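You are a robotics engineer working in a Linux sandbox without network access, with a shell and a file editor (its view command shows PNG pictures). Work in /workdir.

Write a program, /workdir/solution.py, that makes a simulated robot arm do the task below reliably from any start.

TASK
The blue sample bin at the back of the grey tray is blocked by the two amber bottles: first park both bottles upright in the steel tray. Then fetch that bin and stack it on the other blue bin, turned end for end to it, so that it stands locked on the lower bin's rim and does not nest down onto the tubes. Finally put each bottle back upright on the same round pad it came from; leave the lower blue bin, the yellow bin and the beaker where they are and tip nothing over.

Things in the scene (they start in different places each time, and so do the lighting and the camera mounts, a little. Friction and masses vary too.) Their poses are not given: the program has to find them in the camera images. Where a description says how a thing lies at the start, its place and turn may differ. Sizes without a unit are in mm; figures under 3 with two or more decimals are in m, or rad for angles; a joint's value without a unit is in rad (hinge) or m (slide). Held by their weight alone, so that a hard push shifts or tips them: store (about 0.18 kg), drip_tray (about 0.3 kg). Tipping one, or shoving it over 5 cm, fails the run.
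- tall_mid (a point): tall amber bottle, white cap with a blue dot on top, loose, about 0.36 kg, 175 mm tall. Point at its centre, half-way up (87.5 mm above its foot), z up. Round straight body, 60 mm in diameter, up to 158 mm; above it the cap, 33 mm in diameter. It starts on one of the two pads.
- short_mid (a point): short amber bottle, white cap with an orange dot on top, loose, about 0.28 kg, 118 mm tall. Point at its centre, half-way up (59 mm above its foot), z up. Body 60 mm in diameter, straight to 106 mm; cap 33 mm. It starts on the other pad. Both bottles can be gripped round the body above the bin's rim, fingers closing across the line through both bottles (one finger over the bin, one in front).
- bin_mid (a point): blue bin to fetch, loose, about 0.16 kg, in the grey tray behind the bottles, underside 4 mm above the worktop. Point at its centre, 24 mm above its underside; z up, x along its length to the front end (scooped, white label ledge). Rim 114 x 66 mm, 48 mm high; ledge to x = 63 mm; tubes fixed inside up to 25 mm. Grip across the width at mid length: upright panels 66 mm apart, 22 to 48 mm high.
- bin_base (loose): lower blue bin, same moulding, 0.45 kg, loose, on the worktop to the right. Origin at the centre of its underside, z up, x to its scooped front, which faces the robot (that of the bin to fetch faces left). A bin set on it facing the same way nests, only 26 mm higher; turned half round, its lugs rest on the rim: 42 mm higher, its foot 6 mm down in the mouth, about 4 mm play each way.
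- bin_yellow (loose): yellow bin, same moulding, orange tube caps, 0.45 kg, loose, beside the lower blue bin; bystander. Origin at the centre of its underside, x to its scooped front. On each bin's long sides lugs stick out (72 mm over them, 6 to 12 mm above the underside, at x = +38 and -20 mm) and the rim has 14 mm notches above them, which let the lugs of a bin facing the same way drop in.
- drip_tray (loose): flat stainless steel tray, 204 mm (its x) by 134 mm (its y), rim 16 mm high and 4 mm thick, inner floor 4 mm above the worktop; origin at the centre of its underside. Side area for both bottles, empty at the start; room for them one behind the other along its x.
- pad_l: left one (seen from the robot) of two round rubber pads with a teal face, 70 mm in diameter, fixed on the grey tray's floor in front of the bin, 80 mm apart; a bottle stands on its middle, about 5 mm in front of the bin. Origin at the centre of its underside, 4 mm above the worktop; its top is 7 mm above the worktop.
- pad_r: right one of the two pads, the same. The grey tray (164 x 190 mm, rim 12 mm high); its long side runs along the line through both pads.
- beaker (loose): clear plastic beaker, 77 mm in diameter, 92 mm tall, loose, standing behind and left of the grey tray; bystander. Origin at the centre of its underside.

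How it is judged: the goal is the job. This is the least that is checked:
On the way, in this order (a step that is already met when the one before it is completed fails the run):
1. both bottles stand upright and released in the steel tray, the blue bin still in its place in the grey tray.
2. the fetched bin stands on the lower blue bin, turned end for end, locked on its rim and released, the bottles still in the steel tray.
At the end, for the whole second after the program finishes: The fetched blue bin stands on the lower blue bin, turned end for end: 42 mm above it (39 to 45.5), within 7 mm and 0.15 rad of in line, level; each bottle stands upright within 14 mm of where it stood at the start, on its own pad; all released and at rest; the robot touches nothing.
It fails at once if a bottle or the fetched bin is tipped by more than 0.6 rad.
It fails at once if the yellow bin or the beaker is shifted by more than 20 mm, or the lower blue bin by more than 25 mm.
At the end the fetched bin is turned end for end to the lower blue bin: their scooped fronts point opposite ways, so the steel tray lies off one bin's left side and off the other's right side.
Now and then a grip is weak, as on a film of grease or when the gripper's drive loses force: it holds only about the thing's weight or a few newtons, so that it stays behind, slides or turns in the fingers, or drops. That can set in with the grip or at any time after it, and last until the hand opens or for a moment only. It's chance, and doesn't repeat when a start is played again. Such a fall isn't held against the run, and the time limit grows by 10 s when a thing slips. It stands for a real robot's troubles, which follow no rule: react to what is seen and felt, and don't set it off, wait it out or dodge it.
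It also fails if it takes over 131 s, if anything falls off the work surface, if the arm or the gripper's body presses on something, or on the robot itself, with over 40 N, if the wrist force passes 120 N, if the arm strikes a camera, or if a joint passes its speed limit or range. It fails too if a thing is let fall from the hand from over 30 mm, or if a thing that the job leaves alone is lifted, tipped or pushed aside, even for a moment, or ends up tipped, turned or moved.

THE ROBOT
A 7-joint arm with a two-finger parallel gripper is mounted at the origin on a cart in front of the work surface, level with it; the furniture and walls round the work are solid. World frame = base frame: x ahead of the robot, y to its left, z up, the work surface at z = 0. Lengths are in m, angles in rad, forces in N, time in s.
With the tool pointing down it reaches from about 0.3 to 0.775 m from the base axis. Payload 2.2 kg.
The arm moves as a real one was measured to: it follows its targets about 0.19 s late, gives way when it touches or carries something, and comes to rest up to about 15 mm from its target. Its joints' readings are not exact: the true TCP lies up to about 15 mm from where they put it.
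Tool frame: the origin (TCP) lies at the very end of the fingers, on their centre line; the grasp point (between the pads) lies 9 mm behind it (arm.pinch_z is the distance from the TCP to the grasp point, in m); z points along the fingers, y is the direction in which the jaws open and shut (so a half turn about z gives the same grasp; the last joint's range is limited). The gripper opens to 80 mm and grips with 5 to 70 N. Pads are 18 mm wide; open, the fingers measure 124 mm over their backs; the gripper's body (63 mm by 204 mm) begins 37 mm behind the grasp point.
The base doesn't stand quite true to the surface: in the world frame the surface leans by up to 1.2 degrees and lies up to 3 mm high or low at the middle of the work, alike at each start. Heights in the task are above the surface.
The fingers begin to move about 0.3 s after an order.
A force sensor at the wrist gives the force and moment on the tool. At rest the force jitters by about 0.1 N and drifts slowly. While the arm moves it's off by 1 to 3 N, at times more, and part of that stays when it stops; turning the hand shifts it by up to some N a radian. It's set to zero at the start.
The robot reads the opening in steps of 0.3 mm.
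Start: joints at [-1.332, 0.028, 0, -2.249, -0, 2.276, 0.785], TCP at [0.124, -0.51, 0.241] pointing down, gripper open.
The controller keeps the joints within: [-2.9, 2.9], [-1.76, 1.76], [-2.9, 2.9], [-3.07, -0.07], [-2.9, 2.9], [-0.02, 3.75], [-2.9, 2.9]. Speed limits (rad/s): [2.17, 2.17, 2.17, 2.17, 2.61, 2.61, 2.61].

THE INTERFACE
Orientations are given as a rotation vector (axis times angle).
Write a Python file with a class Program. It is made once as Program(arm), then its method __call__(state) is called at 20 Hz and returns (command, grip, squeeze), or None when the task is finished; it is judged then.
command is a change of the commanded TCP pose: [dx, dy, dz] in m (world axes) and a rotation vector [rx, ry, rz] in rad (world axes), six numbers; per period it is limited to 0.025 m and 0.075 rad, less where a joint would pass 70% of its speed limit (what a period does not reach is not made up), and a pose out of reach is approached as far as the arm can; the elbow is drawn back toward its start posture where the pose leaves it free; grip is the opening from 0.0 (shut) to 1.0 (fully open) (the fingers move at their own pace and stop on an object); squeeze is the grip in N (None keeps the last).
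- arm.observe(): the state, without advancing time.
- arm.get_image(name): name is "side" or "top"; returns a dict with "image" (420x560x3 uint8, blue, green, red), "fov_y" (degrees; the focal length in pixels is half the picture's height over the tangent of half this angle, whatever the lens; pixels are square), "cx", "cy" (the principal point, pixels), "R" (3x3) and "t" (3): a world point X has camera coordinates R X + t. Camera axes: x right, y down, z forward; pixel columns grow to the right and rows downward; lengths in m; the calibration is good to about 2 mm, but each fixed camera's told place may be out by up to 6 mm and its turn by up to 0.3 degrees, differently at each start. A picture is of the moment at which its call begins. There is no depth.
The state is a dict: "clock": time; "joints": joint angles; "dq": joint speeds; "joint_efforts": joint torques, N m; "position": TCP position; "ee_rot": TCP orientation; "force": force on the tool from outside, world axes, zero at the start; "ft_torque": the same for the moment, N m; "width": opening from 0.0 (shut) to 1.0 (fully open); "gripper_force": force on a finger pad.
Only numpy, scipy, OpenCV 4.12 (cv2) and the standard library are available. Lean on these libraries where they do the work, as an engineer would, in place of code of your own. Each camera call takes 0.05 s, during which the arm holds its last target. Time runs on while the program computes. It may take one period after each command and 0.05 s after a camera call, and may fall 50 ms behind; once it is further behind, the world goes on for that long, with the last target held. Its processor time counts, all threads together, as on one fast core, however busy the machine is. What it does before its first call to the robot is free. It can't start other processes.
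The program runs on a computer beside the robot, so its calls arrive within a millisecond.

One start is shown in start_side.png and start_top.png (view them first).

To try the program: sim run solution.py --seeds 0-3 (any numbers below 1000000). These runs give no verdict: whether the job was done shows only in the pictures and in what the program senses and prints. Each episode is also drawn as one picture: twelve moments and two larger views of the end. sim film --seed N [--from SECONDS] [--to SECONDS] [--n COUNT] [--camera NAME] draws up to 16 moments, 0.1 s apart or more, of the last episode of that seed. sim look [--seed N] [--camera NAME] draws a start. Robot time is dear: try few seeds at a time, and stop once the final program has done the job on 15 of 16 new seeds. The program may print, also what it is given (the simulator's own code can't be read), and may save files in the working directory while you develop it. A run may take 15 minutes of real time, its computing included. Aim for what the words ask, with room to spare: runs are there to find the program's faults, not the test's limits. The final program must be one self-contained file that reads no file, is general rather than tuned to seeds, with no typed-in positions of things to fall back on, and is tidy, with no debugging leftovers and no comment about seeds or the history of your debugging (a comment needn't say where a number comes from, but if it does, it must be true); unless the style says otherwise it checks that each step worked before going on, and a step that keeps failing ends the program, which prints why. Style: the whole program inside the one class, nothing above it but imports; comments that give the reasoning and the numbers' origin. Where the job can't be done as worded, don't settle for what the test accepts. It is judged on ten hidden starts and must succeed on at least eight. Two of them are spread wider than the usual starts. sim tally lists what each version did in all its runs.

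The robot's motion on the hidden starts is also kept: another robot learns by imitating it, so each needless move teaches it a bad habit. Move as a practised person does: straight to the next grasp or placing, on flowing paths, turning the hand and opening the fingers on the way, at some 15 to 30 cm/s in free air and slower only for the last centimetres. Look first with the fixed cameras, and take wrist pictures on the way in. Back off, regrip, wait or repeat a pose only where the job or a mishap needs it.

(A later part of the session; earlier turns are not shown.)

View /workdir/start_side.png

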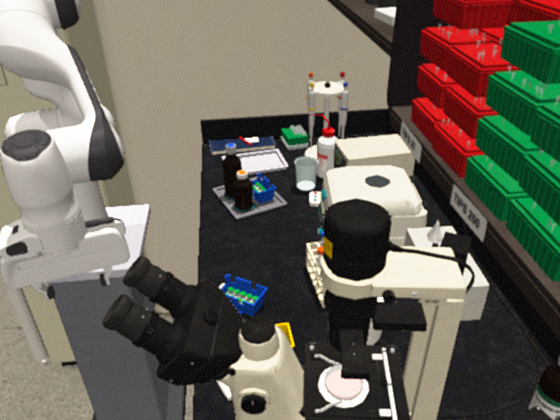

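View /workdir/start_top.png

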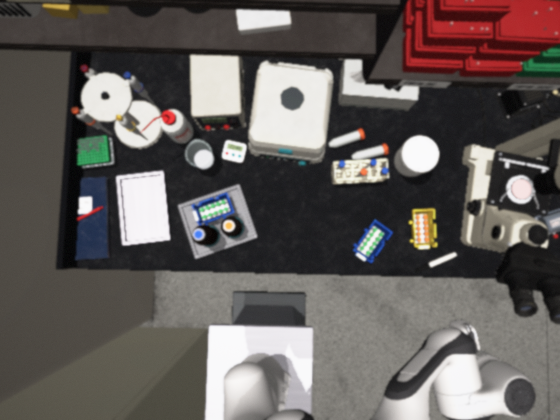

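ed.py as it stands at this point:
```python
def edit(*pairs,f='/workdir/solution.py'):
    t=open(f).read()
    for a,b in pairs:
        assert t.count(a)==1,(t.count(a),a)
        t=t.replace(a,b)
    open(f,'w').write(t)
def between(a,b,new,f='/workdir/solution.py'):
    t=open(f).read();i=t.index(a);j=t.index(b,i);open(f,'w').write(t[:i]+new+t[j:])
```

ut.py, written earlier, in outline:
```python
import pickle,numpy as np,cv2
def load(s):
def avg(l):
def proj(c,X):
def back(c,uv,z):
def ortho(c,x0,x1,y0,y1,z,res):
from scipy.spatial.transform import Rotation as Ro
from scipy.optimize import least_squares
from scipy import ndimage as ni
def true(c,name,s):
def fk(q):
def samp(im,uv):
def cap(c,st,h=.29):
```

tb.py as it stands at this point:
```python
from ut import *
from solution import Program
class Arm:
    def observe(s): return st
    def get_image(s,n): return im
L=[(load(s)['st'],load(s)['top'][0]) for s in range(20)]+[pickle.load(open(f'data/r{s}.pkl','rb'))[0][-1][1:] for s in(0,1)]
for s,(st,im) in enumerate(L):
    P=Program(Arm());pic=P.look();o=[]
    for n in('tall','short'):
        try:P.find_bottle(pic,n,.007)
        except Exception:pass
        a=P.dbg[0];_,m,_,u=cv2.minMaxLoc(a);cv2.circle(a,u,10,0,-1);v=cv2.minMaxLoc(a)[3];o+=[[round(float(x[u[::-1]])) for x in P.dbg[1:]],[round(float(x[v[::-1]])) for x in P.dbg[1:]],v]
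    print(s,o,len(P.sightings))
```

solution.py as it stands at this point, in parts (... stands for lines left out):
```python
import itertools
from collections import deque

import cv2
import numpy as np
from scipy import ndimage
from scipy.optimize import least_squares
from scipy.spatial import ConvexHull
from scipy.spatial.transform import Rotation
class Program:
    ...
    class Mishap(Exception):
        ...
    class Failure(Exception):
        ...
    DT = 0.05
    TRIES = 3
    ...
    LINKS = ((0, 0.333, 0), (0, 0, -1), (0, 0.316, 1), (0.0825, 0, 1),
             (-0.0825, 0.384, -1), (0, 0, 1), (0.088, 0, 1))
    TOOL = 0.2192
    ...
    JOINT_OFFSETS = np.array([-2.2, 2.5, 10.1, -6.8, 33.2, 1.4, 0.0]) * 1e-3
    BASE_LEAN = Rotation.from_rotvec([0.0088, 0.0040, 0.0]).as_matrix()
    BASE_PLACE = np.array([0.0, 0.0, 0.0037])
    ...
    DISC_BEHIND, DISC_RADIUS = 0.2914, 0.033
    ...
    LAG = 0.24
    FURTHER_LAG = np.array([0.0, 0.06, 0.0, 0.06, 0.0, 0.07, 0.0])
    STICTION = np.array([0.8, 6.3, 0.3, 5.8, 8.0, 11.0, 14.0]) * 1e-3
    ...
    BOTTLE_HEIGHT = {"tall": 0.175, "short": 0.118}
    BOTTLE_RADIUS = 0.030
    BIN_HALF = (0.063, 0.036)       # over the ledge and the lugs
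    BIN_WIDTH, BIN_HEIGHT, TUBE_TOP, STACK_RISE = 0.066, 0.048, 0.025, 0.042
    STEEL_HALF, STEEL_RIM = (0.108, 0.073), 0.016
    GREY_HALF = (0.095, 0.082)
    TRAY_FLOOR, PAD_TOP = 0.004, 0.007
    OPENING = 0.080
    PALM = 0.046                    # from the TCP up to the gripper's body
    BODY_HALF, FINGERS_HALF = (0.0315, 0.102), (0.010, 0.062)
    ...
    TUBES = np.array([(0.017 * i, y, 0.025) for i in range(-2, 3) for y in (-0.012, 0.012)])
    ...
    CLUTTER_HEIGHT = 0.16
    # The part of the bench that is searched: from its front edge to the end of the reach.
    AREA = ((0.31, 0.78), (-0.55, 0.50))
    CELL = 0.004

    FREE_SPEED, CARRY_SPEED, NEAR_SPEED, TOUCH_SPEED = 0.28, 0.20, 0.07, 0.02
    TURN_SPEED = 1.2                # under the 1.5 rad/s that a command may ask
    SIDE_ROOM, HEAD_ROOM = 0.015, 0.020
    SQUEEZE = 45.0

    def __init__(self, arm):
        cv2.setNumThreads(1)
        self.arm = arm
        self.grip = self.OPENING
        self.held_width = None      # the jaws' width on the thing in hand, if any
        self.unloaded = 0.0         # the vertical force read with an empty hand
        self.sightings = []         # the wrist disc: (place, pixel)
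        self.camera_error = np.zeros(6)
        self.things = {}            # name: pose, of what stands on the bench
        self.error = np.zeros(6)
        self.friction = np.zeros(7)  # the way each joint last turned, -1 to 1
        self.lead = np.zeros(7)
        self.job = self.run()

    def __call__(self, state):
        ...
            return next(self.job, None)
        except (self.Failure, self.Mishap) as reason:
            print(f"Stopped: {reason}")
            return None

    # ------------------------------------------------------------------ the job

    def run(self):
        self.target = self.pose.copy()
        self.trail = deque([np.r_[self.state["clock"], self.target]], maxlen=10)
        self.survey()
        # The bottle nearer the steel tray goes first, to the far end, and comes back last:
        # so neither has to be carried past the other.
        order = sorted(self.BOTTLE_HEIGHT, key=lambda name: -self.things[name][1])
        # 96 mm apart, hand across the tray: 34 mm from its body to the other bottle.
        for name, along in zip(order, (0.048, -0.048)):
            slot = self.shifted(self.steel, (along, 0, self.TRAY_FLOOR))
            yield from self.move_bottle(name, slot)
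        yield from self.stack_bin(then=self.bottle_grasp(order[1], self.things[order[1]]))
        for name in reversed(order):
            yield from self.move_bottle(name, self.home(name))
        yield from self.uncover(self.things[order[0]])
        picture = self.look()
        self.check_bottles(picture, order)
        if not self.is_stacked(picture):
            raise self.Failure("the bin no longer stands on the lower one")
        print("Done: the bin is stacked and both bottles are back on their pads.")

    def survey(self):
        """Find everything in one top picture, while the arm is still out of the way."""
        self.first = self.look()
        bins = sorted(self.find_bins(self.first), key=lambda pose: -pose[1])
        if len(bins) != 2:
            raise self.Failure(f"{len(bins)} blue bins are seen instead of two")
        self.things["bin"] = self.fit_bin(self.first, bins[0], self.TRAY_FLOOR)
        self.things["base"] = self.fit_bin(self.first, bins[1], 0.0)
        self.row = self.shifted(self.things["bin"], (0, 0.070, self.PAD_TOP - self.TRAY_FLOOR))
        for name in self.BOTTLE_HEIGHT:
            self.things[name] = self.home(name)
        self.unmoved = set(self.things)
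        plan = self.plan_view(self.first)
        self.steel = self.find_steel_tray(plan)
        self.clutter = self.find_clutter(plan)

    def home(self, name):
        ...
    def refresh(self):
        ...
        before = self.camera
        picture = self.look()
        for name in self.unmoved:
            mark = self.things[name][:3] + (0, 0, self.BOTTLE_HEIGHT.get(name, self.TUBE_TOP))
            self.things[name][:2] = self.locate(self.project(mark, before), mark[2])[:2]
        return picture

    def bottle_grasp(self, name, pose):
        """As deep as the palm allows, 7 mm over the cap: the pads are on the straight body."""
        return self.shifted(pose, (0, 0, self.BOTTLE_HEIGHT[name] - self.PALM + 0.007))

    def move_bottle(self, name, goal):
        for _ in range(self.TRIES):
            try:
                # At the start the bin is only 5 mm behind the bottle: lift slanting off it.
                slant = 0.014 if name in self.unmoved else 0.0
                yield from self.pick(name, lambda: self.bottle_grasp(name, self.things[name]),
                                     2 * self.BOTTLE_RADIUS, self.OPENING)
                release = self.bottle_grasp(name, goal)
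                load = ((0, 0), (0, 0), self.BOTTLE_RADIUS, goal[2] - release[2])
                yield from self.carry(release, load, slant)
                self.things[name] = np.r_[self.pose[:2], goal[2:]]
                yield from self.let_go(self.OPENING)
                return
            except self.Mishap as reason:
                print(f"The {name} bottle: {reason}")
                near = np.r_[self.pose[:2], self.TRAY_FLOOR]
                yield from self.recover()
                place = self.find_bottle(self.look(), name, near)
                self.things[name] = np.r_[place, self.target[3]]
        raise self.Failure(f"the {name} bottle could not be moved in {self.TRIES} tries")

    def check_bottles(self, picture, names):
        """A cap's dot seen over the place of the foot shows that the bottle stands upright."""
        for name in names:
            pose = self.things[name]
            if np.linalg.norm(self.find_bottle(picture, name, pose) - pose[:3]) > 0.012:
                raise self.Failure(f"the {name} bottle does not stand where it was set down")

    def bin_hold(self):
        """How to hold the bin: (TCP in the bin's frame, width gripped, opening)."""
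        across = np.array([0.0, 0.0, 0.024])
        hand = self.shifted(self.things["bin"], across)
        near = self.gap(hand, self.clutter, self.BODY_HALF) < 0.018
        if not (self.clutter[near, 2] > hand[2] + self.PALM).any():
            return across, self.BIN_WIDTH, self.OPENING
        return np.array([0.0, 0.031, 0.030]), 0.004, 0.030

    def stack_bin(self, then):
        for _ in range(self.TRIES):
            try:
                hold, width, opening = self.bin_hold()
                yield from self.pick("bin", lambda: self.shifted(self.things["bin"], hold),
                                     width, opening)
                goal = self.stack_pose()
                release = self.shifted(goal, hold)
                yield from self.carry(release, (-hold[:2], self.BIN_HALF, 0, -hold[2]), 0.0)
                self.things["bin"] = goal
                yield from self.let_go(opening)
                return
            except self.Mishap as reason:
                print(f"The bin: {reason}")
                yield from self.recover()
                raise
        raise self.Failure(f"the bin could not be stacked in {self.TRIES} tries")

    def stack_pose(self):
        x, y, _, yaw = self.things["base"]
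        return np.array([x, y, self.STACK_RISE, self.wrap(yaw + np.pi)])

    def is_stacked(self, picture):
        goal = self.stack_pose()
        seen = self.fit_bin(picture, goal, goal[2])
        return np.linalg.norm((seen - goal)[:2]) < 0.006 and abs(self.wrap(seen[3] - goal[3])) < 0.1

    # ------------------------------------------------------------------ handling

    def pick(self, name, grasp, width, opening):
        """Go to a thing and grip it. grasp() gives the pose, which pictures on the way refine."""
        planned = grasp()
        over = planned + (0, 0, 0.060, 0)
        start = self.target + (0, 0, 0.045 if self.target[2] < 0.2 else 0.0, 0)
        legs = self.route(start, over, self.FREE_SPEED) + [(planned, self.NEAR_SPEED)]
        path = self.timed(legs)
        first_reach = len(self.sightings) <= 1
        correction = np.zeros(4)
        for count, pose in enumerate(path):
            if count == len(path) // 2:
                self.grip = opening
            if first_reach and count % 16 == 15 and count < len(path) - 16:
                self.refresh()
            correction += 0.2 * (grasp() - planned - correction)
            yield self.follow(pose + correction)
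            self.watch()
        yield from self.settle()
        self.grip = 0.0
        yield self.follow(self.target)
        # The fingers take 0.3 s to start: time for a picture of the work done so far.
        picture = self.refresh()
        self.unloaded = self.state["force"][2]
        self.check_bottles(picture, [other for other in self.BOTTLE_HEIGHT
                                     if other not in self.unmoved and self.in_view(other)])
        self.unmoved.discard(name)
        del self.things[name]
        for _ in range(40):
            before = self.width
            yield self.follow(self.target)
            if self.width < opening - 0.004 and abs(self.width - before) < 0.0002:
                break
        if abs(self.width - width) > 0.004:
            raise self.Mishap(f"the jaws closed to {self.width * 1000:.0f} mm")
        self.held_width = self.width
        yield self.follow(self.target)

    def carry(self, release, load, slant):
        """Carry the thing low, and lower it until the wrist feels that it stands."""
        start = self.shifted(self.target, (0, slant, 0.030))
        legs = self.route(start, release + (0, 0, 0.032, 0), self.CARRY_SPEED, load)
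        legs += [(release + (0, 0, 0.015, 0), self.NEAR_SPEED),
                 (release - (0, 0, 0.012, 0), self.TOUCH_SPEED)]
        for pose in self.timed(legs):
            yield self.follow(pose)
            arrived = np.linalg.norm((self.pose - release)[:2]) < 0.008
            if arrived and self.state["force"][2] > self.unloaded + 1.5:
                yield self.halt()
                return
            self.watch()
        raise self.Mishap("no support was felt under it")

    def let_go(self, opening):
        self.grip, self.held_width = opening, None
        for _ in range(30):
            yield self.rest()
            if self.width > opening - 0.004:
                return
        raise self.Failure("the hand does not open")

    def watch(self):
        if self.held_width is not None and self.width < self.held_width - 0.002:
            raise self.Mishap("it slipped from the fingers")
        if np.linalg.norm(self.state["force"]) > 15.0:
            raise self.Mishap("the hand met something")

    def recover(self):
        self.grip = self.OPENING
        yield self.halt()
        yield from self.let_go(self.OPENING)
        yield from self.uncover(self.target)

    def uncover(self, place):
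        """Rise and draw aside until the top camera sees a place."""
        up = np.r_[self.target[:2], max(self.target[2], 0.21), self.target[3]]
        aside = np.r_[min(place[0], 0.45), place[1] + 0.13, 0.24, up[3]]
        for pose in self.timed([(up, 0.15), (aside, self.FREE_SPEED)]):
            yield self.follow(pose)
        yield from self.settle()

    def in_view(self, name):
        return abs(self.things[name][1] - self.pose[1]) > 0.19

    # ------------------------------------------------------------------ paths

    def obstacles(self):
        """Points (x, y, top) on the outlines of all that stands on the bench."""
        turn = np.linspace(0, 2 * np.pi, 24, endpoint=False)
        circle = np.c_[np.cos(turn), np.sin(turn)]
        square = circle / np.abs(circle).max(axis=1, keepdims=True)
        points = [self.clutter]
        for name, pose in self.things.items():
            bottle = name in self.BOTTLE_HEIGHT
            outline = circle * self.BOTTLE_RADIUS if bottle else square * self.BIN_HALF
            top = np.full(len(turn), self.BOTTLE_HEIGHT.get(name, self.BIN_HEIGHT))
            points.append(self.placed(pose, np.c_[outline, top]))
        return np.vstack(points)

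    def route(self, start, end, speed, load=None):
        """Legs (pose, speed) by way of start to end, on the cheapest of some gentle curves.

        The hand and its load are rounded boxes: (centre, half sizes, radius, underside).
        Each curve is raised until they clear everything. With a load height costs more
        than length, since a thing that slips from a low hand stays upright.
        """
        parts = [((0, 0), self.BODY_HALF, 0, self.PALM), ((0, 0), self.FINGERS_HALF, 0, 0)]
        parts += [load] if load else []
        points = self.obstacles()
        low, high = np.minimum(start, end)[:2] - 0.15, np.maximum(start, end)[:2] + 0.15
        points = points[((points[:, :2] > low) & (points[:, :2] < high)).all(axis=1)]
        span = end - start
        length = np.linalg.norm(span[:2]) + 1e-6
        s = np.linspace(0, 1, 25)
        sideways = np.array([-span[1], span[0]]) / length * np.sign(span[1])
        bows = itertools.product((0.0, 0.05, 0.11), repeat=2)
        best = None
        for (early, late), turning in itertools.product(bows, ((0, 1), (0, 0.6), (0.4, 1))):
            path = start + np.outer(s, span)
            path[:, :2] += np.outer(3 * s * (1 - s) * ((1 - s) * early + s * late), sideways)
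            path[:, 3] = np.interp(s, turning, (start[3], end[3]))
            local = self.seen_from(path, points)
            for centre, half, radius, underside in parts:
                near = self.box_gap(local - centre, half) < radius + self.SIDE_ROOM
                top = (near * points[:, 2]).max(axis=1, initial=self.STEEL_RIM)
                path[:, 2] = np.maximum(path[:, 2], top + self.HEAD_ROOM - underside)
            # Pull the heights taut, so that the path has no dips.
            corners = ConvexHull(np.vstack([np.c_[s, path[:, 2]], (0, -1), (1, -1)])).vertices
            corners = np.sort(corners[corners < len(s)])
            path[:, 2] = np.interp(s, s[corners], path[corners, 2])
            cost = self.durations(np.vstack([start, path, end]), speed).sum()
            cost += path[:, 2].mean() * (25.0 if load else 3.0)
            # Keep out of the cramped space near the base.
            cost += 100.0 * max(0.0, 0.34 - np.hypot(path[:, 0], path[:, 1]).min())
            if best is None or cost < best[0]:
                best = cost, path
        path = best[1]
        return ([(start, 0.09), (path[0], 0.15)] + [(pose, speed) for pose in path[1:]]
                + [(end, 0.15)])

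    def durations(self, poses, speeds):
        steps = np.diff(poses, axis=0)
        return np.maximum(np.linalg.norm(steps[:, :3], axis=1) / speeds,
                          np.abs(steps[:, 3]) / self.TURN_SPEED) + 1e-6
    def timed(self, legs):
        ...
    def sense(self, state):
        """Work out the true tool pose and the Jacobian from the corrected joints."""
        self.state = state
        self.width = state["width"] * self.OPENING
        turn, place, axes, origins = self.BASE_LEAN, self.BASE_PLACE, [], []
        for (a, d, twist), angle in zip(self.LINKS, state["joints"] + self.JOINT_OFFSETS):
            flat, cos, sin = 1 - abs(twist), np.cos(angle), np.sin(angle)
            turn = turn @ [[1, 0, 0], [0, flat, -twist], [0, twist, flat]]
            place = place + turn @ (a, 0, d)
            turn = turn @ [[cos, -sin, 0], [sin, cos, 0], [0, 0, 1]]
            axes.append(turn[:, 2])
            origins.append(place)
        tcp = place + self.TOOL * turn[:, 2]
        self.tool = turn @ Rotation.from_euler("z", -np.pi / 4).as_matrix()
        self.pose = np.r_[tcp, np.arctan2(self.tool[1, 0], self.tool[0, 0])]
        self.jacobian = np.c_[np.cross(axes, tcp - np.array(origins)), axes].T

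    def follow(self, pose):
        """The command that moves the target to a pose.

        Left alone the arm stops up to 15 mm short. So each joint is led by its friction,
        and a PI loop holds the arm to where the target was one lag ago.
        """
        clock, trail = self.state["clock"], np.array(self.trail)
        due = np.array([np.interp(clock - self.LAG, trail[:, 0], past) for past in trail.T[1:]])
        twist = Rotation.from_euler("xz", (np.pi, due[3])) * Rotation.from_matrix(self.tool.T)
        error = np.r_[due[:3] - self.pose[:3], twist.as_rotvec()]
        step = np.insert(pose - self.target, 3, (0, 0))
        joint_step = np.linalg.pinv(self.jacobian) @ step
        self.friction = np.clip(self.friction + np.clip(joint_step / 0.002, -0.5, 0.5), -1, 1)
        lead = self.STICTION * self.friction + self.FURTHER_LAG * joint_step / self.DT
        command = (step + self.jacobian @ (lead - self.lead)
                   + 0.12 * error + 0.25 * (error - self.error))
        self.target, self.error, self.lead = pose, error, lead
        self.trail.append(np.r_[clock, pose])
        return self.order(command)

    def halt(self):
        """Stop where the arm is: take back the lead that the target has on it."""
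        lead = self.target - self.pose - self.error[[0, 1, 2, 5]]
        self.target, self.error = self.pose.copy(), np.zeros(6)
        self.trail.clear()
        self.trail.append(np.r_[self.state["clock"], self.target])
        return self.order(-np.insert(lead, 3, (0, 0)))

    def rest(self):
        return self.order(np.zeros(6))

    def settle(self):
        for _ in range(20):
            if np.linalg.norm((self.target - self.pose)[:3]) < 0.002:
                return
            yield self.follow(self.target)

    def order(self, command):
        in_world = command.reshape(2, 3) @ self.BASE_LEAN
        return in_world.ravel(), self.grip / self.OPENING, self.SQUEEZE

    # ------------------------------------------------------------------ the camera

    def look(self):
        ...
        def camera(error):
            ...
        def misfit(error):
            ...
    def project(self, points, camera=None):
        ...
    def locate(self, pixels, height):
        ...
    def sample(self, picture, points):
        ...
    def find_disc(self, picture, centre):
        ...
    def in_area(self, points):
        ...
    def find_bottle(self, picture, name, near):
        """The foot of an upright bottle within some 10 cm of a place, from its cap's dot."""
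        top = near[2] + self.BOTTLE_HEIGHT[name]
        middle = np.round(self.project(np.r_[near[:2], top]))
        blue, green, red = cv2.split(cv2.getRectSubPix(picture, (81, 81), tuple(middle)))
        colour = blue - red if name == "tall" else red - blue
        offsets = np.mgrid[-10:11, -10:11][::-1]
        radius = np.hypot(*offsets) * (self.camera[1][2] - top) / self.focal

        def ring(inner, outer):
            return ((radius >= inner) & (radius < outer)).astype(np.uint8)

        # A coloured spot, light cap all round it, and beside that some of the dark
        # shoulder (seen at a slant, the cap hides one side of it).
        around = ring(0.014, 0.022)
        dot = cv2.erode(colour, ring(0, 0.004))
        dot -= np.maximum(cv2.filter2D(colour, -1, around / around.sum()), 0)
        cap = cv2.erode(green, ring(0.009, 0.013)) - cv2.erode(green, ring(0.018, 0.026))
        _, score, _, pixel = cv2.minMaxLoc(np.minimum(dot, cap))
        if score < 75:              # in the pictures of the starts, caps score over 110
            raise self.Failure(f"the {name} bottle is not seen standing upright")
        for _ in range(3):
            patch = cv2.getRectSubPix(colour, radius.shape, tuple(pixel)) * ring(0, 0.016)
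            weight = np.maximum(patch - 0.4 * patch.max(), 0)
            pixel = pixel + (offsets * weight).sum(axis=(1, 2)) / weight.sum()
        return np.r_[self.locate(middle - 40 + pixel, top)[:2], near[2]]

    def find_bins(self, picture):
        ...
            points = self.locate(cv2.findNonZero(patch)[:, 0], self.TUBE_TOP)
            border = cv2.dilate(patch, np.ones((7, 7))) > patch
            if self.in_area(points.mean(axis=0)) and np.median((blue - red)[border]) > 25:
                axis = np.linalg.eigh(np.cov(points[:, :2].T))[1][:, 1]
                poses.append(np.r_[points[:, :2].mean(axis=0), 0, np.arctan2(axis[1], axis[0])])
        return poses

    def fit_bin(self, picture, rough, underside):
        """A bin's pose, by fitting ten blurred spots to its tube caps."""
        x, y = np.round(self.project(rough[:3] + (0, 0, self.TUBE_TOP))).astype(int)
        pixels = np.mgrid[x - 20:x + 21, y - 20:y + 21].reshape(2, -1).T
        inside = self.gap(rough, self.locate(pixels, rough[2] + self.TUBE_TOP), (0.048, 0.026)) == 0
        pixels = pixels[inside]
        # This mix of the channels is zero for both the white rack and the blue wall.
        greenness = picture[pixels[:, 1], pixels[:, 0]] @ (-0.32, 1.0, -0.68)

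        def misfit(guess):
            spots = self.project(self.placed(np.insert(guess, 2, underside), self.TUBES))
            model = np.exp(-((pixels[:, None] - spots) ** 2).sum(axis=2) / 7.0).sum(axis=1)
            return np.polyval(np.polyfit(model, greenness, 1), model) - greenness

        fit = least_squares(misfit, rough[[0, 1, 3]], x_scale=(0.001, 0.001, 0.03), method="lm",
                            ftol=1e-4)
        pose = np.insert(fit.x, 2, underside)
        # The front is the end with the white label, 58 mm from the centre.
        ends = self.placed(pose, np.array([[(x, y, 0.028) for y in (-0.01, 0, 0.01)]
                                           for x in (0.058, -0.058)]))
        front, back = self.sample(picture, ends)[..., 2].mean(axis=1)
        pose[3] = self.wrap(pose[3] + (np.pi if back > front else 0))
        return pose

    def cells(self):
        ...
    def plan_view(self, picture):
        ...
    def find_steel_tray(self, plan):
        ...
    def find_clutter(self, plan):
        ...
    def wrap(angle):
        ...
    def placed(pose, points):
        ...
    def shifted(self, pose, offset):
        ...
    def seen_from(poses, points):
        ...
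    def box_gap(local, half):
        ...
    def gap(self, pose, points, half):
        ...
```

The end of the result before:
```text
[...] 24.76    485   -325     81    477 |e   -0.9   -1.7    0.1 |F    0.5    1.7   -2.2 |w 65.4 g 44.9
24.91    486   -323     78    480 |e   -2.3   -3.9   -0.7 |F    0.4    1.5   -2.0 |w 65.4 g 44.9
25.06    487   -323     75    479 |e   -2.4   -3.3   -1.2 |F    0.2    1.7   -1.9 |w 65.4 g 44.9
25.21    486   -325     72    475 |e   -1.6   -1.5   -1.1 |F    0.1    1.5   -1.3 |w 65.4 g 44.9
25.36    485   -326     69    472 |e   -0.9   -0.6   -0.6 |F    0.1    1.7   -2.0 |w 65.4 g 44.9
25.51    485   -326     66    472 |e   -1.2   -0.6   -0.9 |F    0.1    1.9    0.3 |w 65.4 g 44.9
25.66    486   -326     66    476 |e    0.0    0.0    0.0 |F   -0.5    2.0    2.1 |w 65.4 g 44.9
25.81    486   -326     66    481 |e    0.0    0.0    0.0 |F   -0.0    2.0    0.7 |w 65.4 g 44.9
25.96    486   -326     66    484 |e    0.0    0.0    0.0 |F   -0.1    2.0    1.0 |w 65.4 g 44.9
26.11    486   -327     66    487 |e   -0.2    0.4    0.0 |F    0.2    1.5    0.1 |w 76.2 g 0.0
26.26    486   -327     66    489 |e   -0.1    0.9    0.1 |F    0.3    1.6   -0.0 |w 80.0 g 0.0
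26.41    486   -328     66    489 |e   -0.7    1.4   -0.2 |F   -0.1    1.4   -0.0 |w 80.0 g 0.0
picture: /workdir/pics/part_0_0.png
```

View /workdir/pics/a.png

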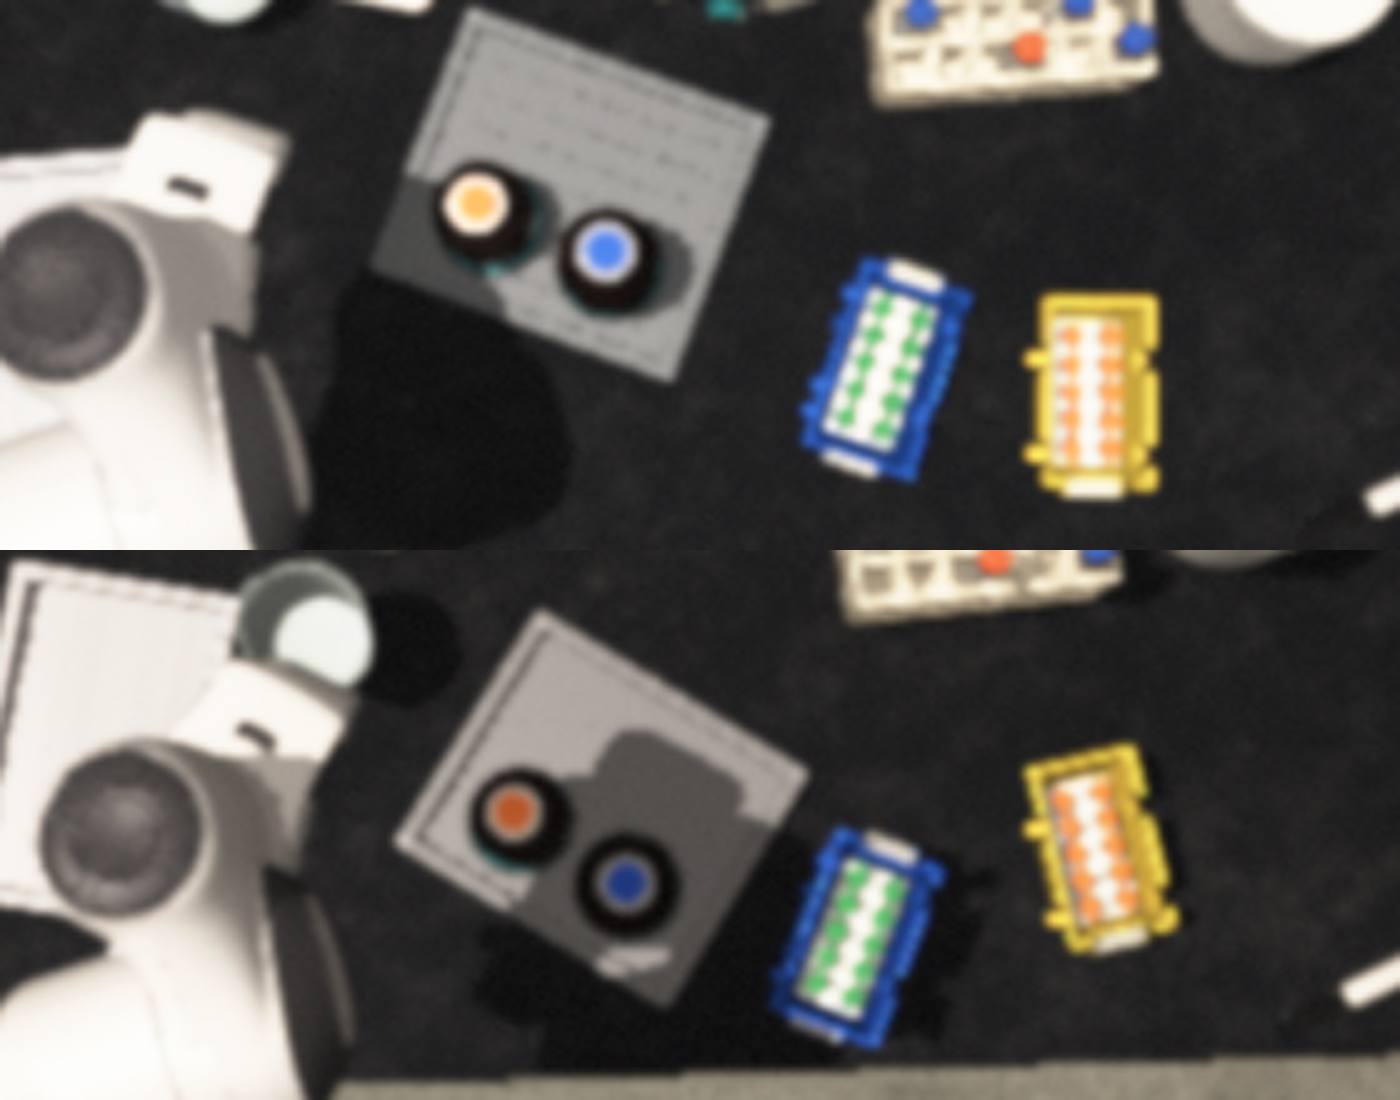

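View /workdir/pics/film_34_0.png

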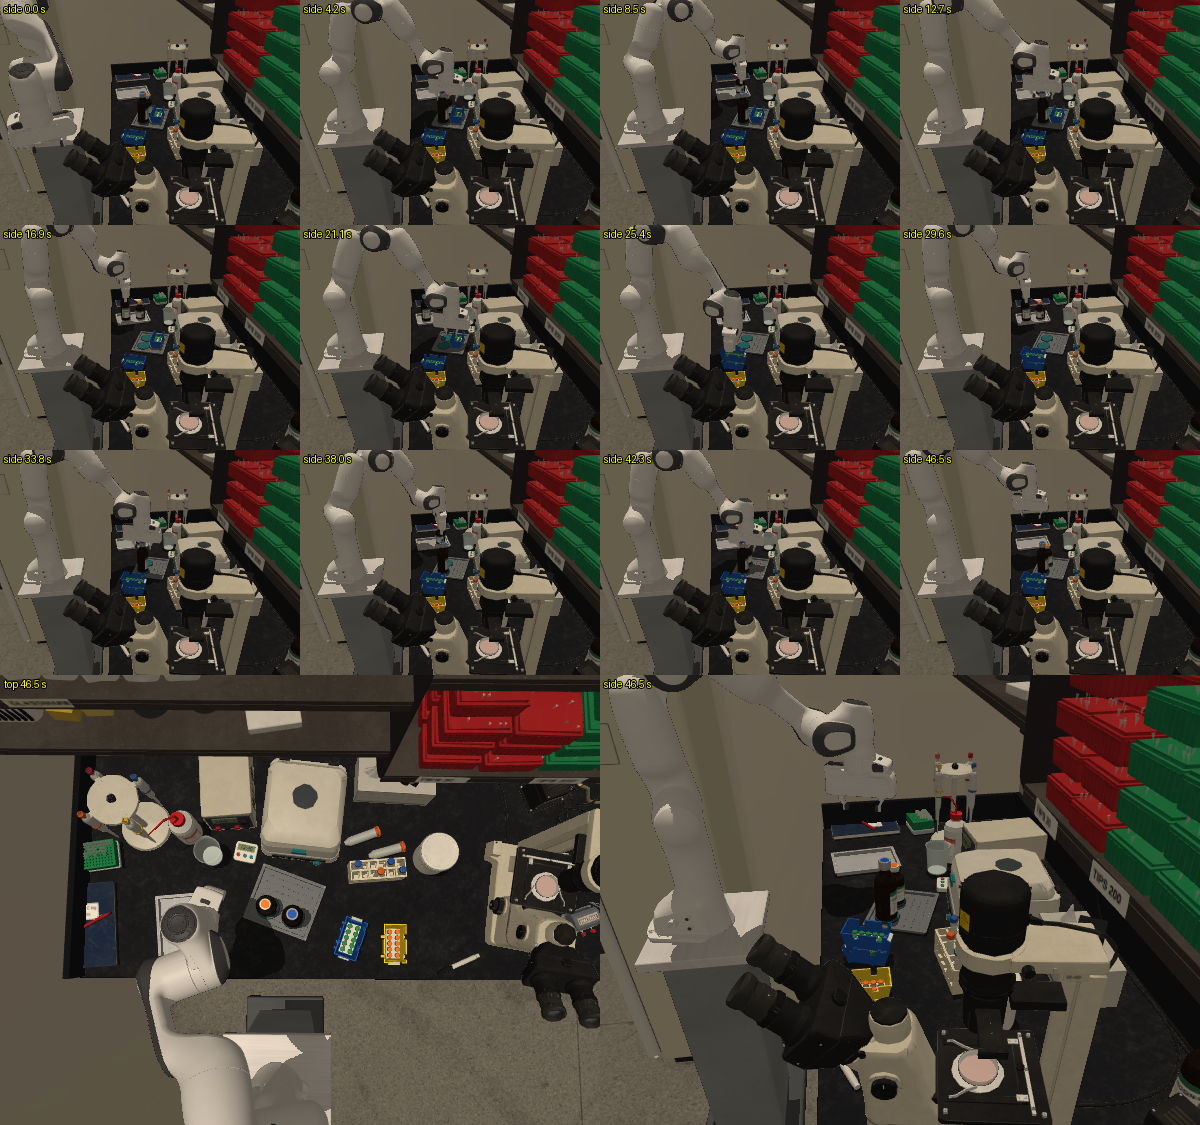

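```bash
cd /workdir; python3 - <<'E'
from ed import *
between("    def run(self):","    def survey(",'''    def run(self):
        self.stay()
        self.survey()
        # The bottle nearer the steel tray goes first, to the far end, and comes back last:
        # so neither has to be carried past the other.
        first, second = sorted(self.BOTTLE_HEIGHT, key=lambda name: -self.things[name][1])
        # 96 mm apart, with the hand across the tray, leaves 34 mm from it to the other bottle.
        for name, along in ((first, 0.048), (second, -0.048)):
            yield from self.move_bottle(name, self.shifted(self.steel, (along, 0, self.TRAY_FLOOR)))
        yield from self.stack_bin(next_bottle=second)
        for name in (second, first):
            yield from self.move_bottle(name, self.home(name))
        yield from self.uncover()
        picture = self.look()
        self.check_bottles(picture, (first, second))
        if not self.is_stacked(picture):
            raise self.Failure("the bin no longer stands on the lower one")
        print("Done: the bin is stacked and both bottles are back on their pads.")

''')
between("    def bottle_grasp(","    # ------------------------------------------------------------------ paths",'''    def move_bottle(self, name, goal):
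        for _ in range(self.TRIES):
            # At the start the bin is only 5 mm behind the bottle: lift slanting away from it.
            slant = 0.014 if name in self.unmoved else 0.0
            try:
                hold = self.hold_for(name)
                yield from self.reach(name, hold)
                yield from self.take(name, hold)
                yield from self.put(name, hold, goal, slant=slant, play=0.006)
                return
            except self.Mishap as reason:
                print(f"The {name} bottle: {reason}; looking for it again.")
                near = self.things.get(name, np.r_[self.pose[:2], self.TRAY_FLOOR, self.pose[3]])
                yield from self.back_off()
                self.things[name] = np.r_[self.find_bottle(self.look(), name, near), near[3]]
        raise self.Failure(f"the {name} bottle could not be moved in {self.TRIES} tries")

    def check_bottles(self, picture, names):
        """A cap's dot seen over the place of the foot shows that the bottle stands upright."""
        for name in names:
            pose = self.things[name]
            if np.linalg.norm(self.find_bottle(picture, name, pose) - pose[:3]) > 0.014:
                raise self.Failure(f"the {name} bottle does not stand where it was set down")

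    def stack_bin(self, next_bottle):
        for _ in range(self.TRIES):
            try:
                hold = self.hold_for("bin")
                yield from self.reach("bin", hold)
                yield from self.take("bin", hold)
                early = yield from self.put("bin", hold, self.stack_pose(), slant=0.0, play=0.0015)
                # With its foot on the rim instead of in the mouth, it stops 6 mm early.
                if early > 0.004:
                    raise self.Mishap(f"it touched down {early * 1000:.0f} mm early")
                # The hand hides the stack: look at it from the next grasp, before gripping.
                yield from self.reach(next_bottle, self.hold_for(next_bottle))
                if self.is_stacked(self.look()):
                    return
                raise self.Mishap("it is not seen in line with the lower bin")
            except self.Mishap as reason:
                print(f"The bin: {reason}; looking for it again.")
                yield from self.back_off()
                self.things["bin"] = self.find_loose_bin(self.look())
        raise self.Failure(f"the bin could not be stacked in {self.TRIES} tries")

    def stack_pose(self):
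        x, y, _, yaw = self.things["base"]
        return np.array([x, y, self.STACK_RISE, self.wrap(yaw + np.pi)])

    def is_stacked(self, picture):
        off = self.find_loose_bin(picture) - self.stack_pose()
        return np.linalg.norm(off[:3]) < 0.0055 and abs(self.wrap(off[3])) < 0.1

    # ------------------------------------------------------------------ handling

    def hold_for(self, name):
        if name in self.BOTTLE_HEIGHT:
            # With the palm 7 mm over the cap, the pads lie wholly on the straight body.
            height = self.BOTTLE_HEIGHT[name] - self.PALM + 0.007
            return self.Hold(np.array([0, 0, height]), 0.0, 2 * self.BOTTLE_RADIUS, self.OPENING)
        tall = self.clutter[self.clutter[:, 2] > self.BIN_HEIGHT]
        # The centrifuge's dark front stands about 10 mm out from its light outline.
        if (self.gap(self.things[name], tall, self.BODY_HALF) > 0.018).all():
            return self.Hold(np.array([0, 0, 0.024]), 0.0, self.BIN_WIDTH, self.OPENING)
        # Centred on the bin, the gripper's long body would strike what stands behind it.
        # Pinch the near wall instead, 5 mm over the tubes, where it is 6 mm thick. Its
        # inside slopes 1 in 6, so the hand leans as much for the bin to hang level.
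        return self.Hold(np.array([0, 0.030, 0.030]), -np.arctan(1 / 6), 0.006, 0.030)

    def reach(self, name, hold):
        """Bring the open fingers round a thing, in one sweep from wherever they are."""
        planned = self.shifted(self.things[name], hold.point)
        if np.linalg.norm((planned - self.target)[:3]) < 0.005:
            return
        # Straight up off the last thing (the fingers reach 39 mm down a bottle), and
        # straight down for the last 60 mm, while the arm settles sideways.
        start = self.target + (0, 0, np.clip(self.CLEAR_HEIGHT - self.target[2], 0, 0.045), 0)
        legs = self.route(start, planned + (0, 0, 0.060, 0), self.FREE_SPEED, hold)
        path = self.timed(legs + [(planned, self.NEAR_SPEED)])
        correction = np.zeros(4)
        for count, pose in enumerate(path):
            if count == len(path) // 3:
                self.grip, self.lean_wanted = hold.opening, hold.lean
            # On the first way in, pictures of the wrist tie the camera to the arm.
            if len(self.sightings) < 5 and count % 14 == 13 and count < len(path) - 14:
                self.refresh()
            grasp = self.shifted(self.things[name], hold.point)
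            correction += 0.2 * (grasp - planned - correction)
            yield self.follow(pose + correction)
            self.watch()
        for _ in range(30):
            if np.linalg.norm((grasp - self.pose)[:3]) < 0.004:
                return
            yield self.follow(grasp)
            self.watch()
        raise self.Mishap("the hand does not get to the grasp")

    def take(self, name, hold):
        """Close the fingers, and note where on the thing they did."""
        self.grip = 0.0
        yield self.follow(self.target)
        # The fingers take 0.3 s to start: time for a picture of the work done so far.
        picture = self.refresh()
        self.unloaded = self.state["force"][2]
        self.check_bottles(picture, [other for other in self.BOTTLE_HEIGHT
                                     if other not in self.unmoved and self.in_view(other)])
        self.unmoved.discard(name)
        thing = self.things.pop(name)
        for _ in range(40):
            before = self.width
            yield self.follow(self.target)
            if self.width < hold.opening - 0.004 and abs(self.width - before) < 0.0005:
                break
        if abs(self.width - hold.width) > 0.004:
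            self.things[name] = thing
            raise self.Mishap(f"the jaws closed to {self.width * 1000:.0f} mm")
        self.held_width = self.width
        # The jaws centre the thing across; along and up it stays as it was met.
        along = self.seen_from(thing, self.pose[None])[0, 0]
        self.held_at = np.array([along, hold.point[1], self.pose[2] - thing[2]])

    def put(self, name, hold, goal, slant, play):
        """Carry the thing to a pose and let go once it stands. Gives how early it touched."""
        release = self.shifted(goal, self.held_at)
        half, radius = (self.BIN_HALF, 0) if name == "bin" else ((0, 0), self.BOTTLE_RADIUS)
        load = (-hold.point[:2], half, radius, -hold.point[2])
        # Lifted by 48 mm, a thing that slips out ends up clear below the moving fingers.
        start = self.shifted(self.target, (0, slant, 0.048))
        legs = self.route(start, release + (0, 0, 0.045, 0), self.CARRY_SPEED, hold, load)
        legs += [(release + (0, 0, 0.015, 0), self.NEAR_SPEED),
                 (release - (0, 0, 0.025, 0), self.TOUCH_SPEED)]
        path, patience = deque(self.timed(legs)), 30
        while path:
            off = self.pose - release
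            aside = np.linalg.norm(off[:2])
            # Away from the expected height it takes a firmer push to count as support.
            pushed = self.state["force"][2] - self.unloaded > (1.5 if off[2] < 0.004 else 3.5)
            if pushed and aside < 0.010 and self.width > self.held_width - 0.003:
                yield self.halt()
                self.things[name] = goal + (off[0], off[1], 0, 0)
                yield from self.let_go(hold.opening)
                return off[2]
            self.watch()
            # The last millimetres are entered only in line.
            if 0.005 < path[0][2] - release[2] < 0.009 and aside > play and patience:
                patience -= 1
                yield self.follow(self.target)
            else:
                yield self.follow(path.popleft())
        raise self.Mishap("no support was felt under it")

    def let_go(self, opening):
        loose = min(self.width + 0.006, opening - 0.002)
        self.grip, self.held_width = opening, None
        for _ in range(30):
            yield self.order(np.zeros(6))
            if self.width > loose:
                self.stay()
                return
        raise self.Failure("the hand does not open")

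    def watch(self):
        if self.held_width is not None and self.width < self.held_width - 0.003:
            raise self.Mishap("it slipped in the fingers")
        force = self.state["force"] - (0, 0, self.unloaded)
        if force[2] > 9.0 or np.linalg.norm(force) > 15.0:
            raise self.Mishap("the hand met something")

    def back_off(self):
        """After a mishap: stop, set down what still hangs in the hand, and clear the view."""
        yield self.halt()
        for _ in range(8):
            yield self.follow(self.target)
        if self.grip == 0 and self.width > 0.002 and self.state["gripper_force"] > 1.0:
            for pose in self.timed([(self.target * (1, 1, 0, 1), 2 * self.TOUCH_SPEED)]):
                if self.state["force"][2] > self.unloaded + 1.5 or self.width < 0.002:
                    break
                yield self.follow(pose)
            yield self.halt()
        yield from self.let_go(min(self.width + 0.025, self.OPENING))
        yield from self.uncover()

    def uncover(self):
        """Rise and draw aside, until the top camera sees what was under the hand."""
        x, y, z, yaw = self.target
        up = np.array([x, y, max(z, self.CLEAR_HEIGHT), yaw])
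        # The wrist is to appear 0.2 m to the side: to the left, unless the wall is near.
        camera = self.camera[1]
        shrink = 1 - (up[2] + self.DISC_BEHIND) / camera[2]
        side = camera[1] + shrink * (y + (0.2 if y < 0.24 else -0.2) - camera[1])
        aside = np.array([np.clip(x, 0.38, 0.50), side, up[2], yaw])
        for pose in self.timed([(up, 0.15), (aside, self.FREE_SPEED)]):
            yield self.follow(pose)
        for _ in range(round(self.LAG / self.DT)):
            yield self.follow(aside)

    def in_view(self, name):
        """Whether the line from the camera to a bottle's cap passes well clear of the arm."""
        camera = self.camera[1]
        ray = self.things[name][:3] + (0, 0, self.BOTTLE_HEIGHT[name]) - camera
        arm = np.linspace(self.skeleton[:-1], self.skeleton[1:], 5) - camera
        return np.linalg.norm(np.cross(arm, ray), axis=-1).min() > 0.15 * np.linalg.norm(ray)

''')
between("    def follow(self","    def order(self",'''    def follow(self, pose):
        """The command that moves the target to a pose.

        Left alone the arm stops up to 15 mm short. So each joint is led by its friction,
        and a PI loop holds the arm to where the target was one lag ago.
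        """
        clock, trail = self.state["clock"], np.array(self.trail)
        due = np.array([np.interp(clock - self.LAG, trail[:, 0], past) for past in trail.T[1:]])
        attitude = Rotation.from_euler("xz", (np.pi + due[4], due[3]))
        error = np.r_[due[:3] - self.pose[:3],
                      (attitude * Rotation.from_matrix(self.tool.T)).as_rotvec()]
        leaning = np.clip(self.lean_wanted - self.lean, -0.008, 0.008)
        step = np.insert(pose - self.target, 3, leaning * np.array([np.cos(pose[3]), np.sin(pose[3])]))
        # The controller's drawing back of the elbow turns the joints too.
        turning = self.state["dq"] * self.DT
        joint_step = turning + np.linalg.pinv(self.jacobian) @ (step - self.jacobian @ turning)
        self.friction = np.clip(self.friction + np.clip(joint_step / 0.002, -0.5, 0.5), -1, 1)
        lead = self.STICTION * self.friction + self.FURTHER_LAG * joint_step / self.DT
        command = (step + self.jacobian @ (lead - self.lead)
                   + 0.12 * error + 0.25 * (error - self.error))
        self.target, self.error, self.lead = pose, error, lead
        self.lean += leaning
        self.trail.append(np.r_[clock, pose, self.lean])
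        return self.order(command)

    def stay(self):
        """Take the present pose as the target."""
        self.target, self.error = self.pose.copy(), np.zeros(6)
        self.trail = deque([np.r_[self.state["clock"], self.target, self.lean]], maxlen=10)

    def halt(self):
        """The command that stops the arm where it is, by taking back the target's head start."""
        ahead = self.target - self.pose - self.error[[0, 1, 2, 5]]
        self.stay()
        return self.order(-np.insert(ahead, 3, (0, 0)))

''')
edit(("from collections import deque","from collections import deque, namedtuple"),
("    DT = 0.05\n","""    # A way to hold a thing: the TCP in its frame, the hand's lean about the thing's x,
    # the width that the jaws should close to, and their opening before and after.
    Hold = namedtuple("Hold", "point lean width opening")

    DT = 0.05
"""),
("    SQUEEZE = 45.0","    CLEAR_HEIGHT = 0.21             # fingertips above the tall bottle\n    SQUEEZE = 45.0"),
("        self.error = np.zeros(6)\n        self.friction","        self.lean = self.lean_wanted = 0.0\n        self.friction"),
("def route(self, start, end, speed, load=None)","def route(self, start, end, speed, hold, load=None)"),
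("        parts = [((0, 0), self.BODY_HALF, 0, self.PALM), (","        palm = self.PALM - self.BODY_HALF[1] * max(abs(hold.lean), abs(self.lean))\n        parts = [((0, 0), self.BODY_HALF, 0, palm), ("),
("        self.jacobian = np.c_[np.cross(axes, tcp - np.array(origins)), axes].T","        self.skeleton = np.array(origins + [tcp])\n        self.jacobian = np.c_[np.cross(axes, tcp - self.skeleton[:-1]), axes].T"),
("""        dot = cv2.erode(colour, ring(0, 0.004))
        dot -= np.maximum(cv2.filter2D(colour, -1, around / around.sum()), 0)
        cap = cv2.erode(green, ring(0.009, 0.013)) - cv2.erode(green, ring(0.018, 0.026))
        _, score, _, pixel = cv2.minMaxLoc(np.minimum(dot, cap))
        if score < 75:              # in the pictures of the starts, caps score over 110
""","""        dot = cv2.erode(colour, ring(0, 0.004))
        dot -= np.maximum(cv2.dilate(colour, ring(0.018, 0.022)), 0)
        cap = cv2.erode(green, ring(0.009, 0.013)) - cv2.erode(green, ring(0.018, 0.026))
        # As a share of the spot's brightness, since the arm's shadow may lie on it.
        share = np.minimum(dot, 1.5 * cap) / (np.maximum(blue, red) + 30)
        _, score, _, pixel = cv2.minMaxLoc(share)
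        self.dbg=share
        if score < 0.2:
"""),("        around = ring(0.014, 0.022)\n",""),
("    def fit_bin(",'''    def find_loose_bin(self, picture):
        """The pose of the fetched bin, wherever it now stands."""
        base = self.things["base"]
        seen = sorted(self.find_bins(picture), key=lambda pose: np.linalg.norm((pose - base)[:2]))
        if not seen:
            raise self.Failure("no blue bin is seen")
        on_base = np.linalg.norm((seen[-1] - base)[:2]) < 0.05
        underside = self.STACK_RISE if on_base else self.TRAY_FLOOR
        pose = self.fit_bin(picture, seen[-1], underside)
        if on_base and abs(self.wrap(pose[3] - base[3])) < 0.5:
            raise self.Failure("the fetched bin is not seen standing upright")
        return pose

    def fit_bin('''),
("        x, y = np.round(self.project(rough[:3] + (0, 0, self.TUBE_TOP))).astype(int)\n","        middle = self.project(rough[:3] + (0, 0, self.TUBE_TOP))\n        x, y = np.round(middle).astype(int)\n"),
("""        fit = least_squares(misfit, rough[[0, 1, 3]], x_scale=(0.001, 0.001, 0.03), method="lm",
                            ftol=1e-4)""","""        guess = np.r_[self.locate(middle, underside + self.TUBE_TOP)[:2], rough[3]]
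        fit = least_squares(misfit, guess, x_scale=(0.001, 0.001, 0.03), method="lm", ftol=1e-4)"""),
)
E
cat > tb.py <<'E'
from ut import *
import sys
from solution import Program
class Arm:
    def observe(s): return st
    def get_image(s,n): return im
for s in map(int,sys.argv[1:]):
  P=Program(Arm());pics=pickle.load(open(f'data/r{s}.pkl','rb'))[0];_,st,im=pics[0];P.survey()
  for _,st,im in pics[:1]+pics[-6:]:
    pic=P.look();o=[]
    for n in('tall','short'):
      for near in(P.row,P.steel):
        try:P.find_bottle(pic,n,near)
        except P.Failure:pass
        a=P.dbg;_,m,_,u=cv2.minMaxLoc(a);cv2.circle(a,u,8,0,-1);o.append('%.2f/%.2f'%(m,a.max()))
    print(s,'%.1f'%st['clock'],o,len(P.find_bins(pic)))
E
python3 tb.py 0 1 2 3
```

```text
0 0.0 ['0.51/0.00', '0.00/0.00', '0.39/0.02', '0.00/0.00'] 2
0 5.0 ['0.55/0.03', '-0.01/0.00', '0.01/0.00', '0.00/0.00'] 2
0 13.3 ['0.05/0.00', '0.00/0.00', '0.02/0.00', '0.41/0.01'] 1
0 22.1 ['0.31/0.09', '0.57/0.00', '0.00/0.00', '0.41/0.00'] 1
0 29.9 ['0.04/0.00', '0.00/0.00', '0.01/0.00', '0.41/0.01'] 1
0 38.6 ['0.57/0.04', '0.00/0.00', '0.00/0.00', '0.00/0.00'] 1
0 45.1 ['0.57/0.05', '-0.01/0.00', '0.41/0.00', '0.00/0.00'] 1
1 0.0 ['0.62/0.00', '-0.02/0.00', '0.47/0.01', '0.01/0.00'] 2
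1 5.0 ['0.63/0.01', '-0.02/0.00', '0.01/0.01', '0.01/0.01'] 2
1 12.8 ['0.07/0.00', '0.00/0.00', '0.03/0.01', '0.47/0.03'] 1
1 21.4 ['0.09/0.00', '0.66/0.00', '0.01/0.00', '0.48/0.02'] 1
1 30.5 ['0.00/0.00', '0.00/0.00', '0.01/0.00', '0.47/0.03'] 1
1 38.9 ['0.61/0.00', '-0.02/0.00', '0.03/0.01', '0.00/0.00'] 1
1 45.4 ['0.63/0.00', '-0.02/0.00', '0.47/0.01', '0.03/0.01'] 1
2 0.0 ['0.63/0.02', '0.00/0.00', '0.50/0.02', '0.01/0.00'] 2
2 5.1 ['0.40/0.00', '0.00/0.00', '0.01/0.01', '0.01/0.00'] 1
2 13.7 ['0.06/0.00', '0.00/0.00', '0.01/0.01', '0.44/0.00'] 2
2 22.7 ['0.34/0.05', '0.53/0.00', '0.01/0.00', '0.44/0.01'] 0
2 31.1 ['0.00/0.00', '-0.01/0.00', '0.01/0.00', '0.45/0.01'] 1
2 40.0 ['0.64/0.00', '0.00/0.00', '0.01/0.00', '0.01/0.00'] 1
2 46.9 ['0.60/0.00', '-0.01/0.00', '0.58/0.01', '0.02/0.00'] 1
3 0.0 ['0.48/0.00', '0.02/0.00', '0.38/0.01', '0.00/0.00'] 2
3 5.1 ['0.49/0.00', '0.01/0.00', '0.01/0.00', '0.00/0.00'] 2
3 13.5 ['0.00/0.00', '0.01/0.01', '0.01/0.01', '0.46/0.00'] 1
3 21.9 ['0.02/0.00', '0.60/0.01', '0.00/0.00', '0.48/0.00'] 1
3 32.1 ['0.00/0.00', '0.01/0.00', '0.00/0.00', '0.47/0.00'] 1
3 40.9 ['0.50/0.02', '0.02/0.01', '0.02/0.00', '0.02/0.00'] 1
3 48.5 ['0.49/0.00', '0.03/0.02', '0.40/0.01', '0.00/0.00'] 1
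```

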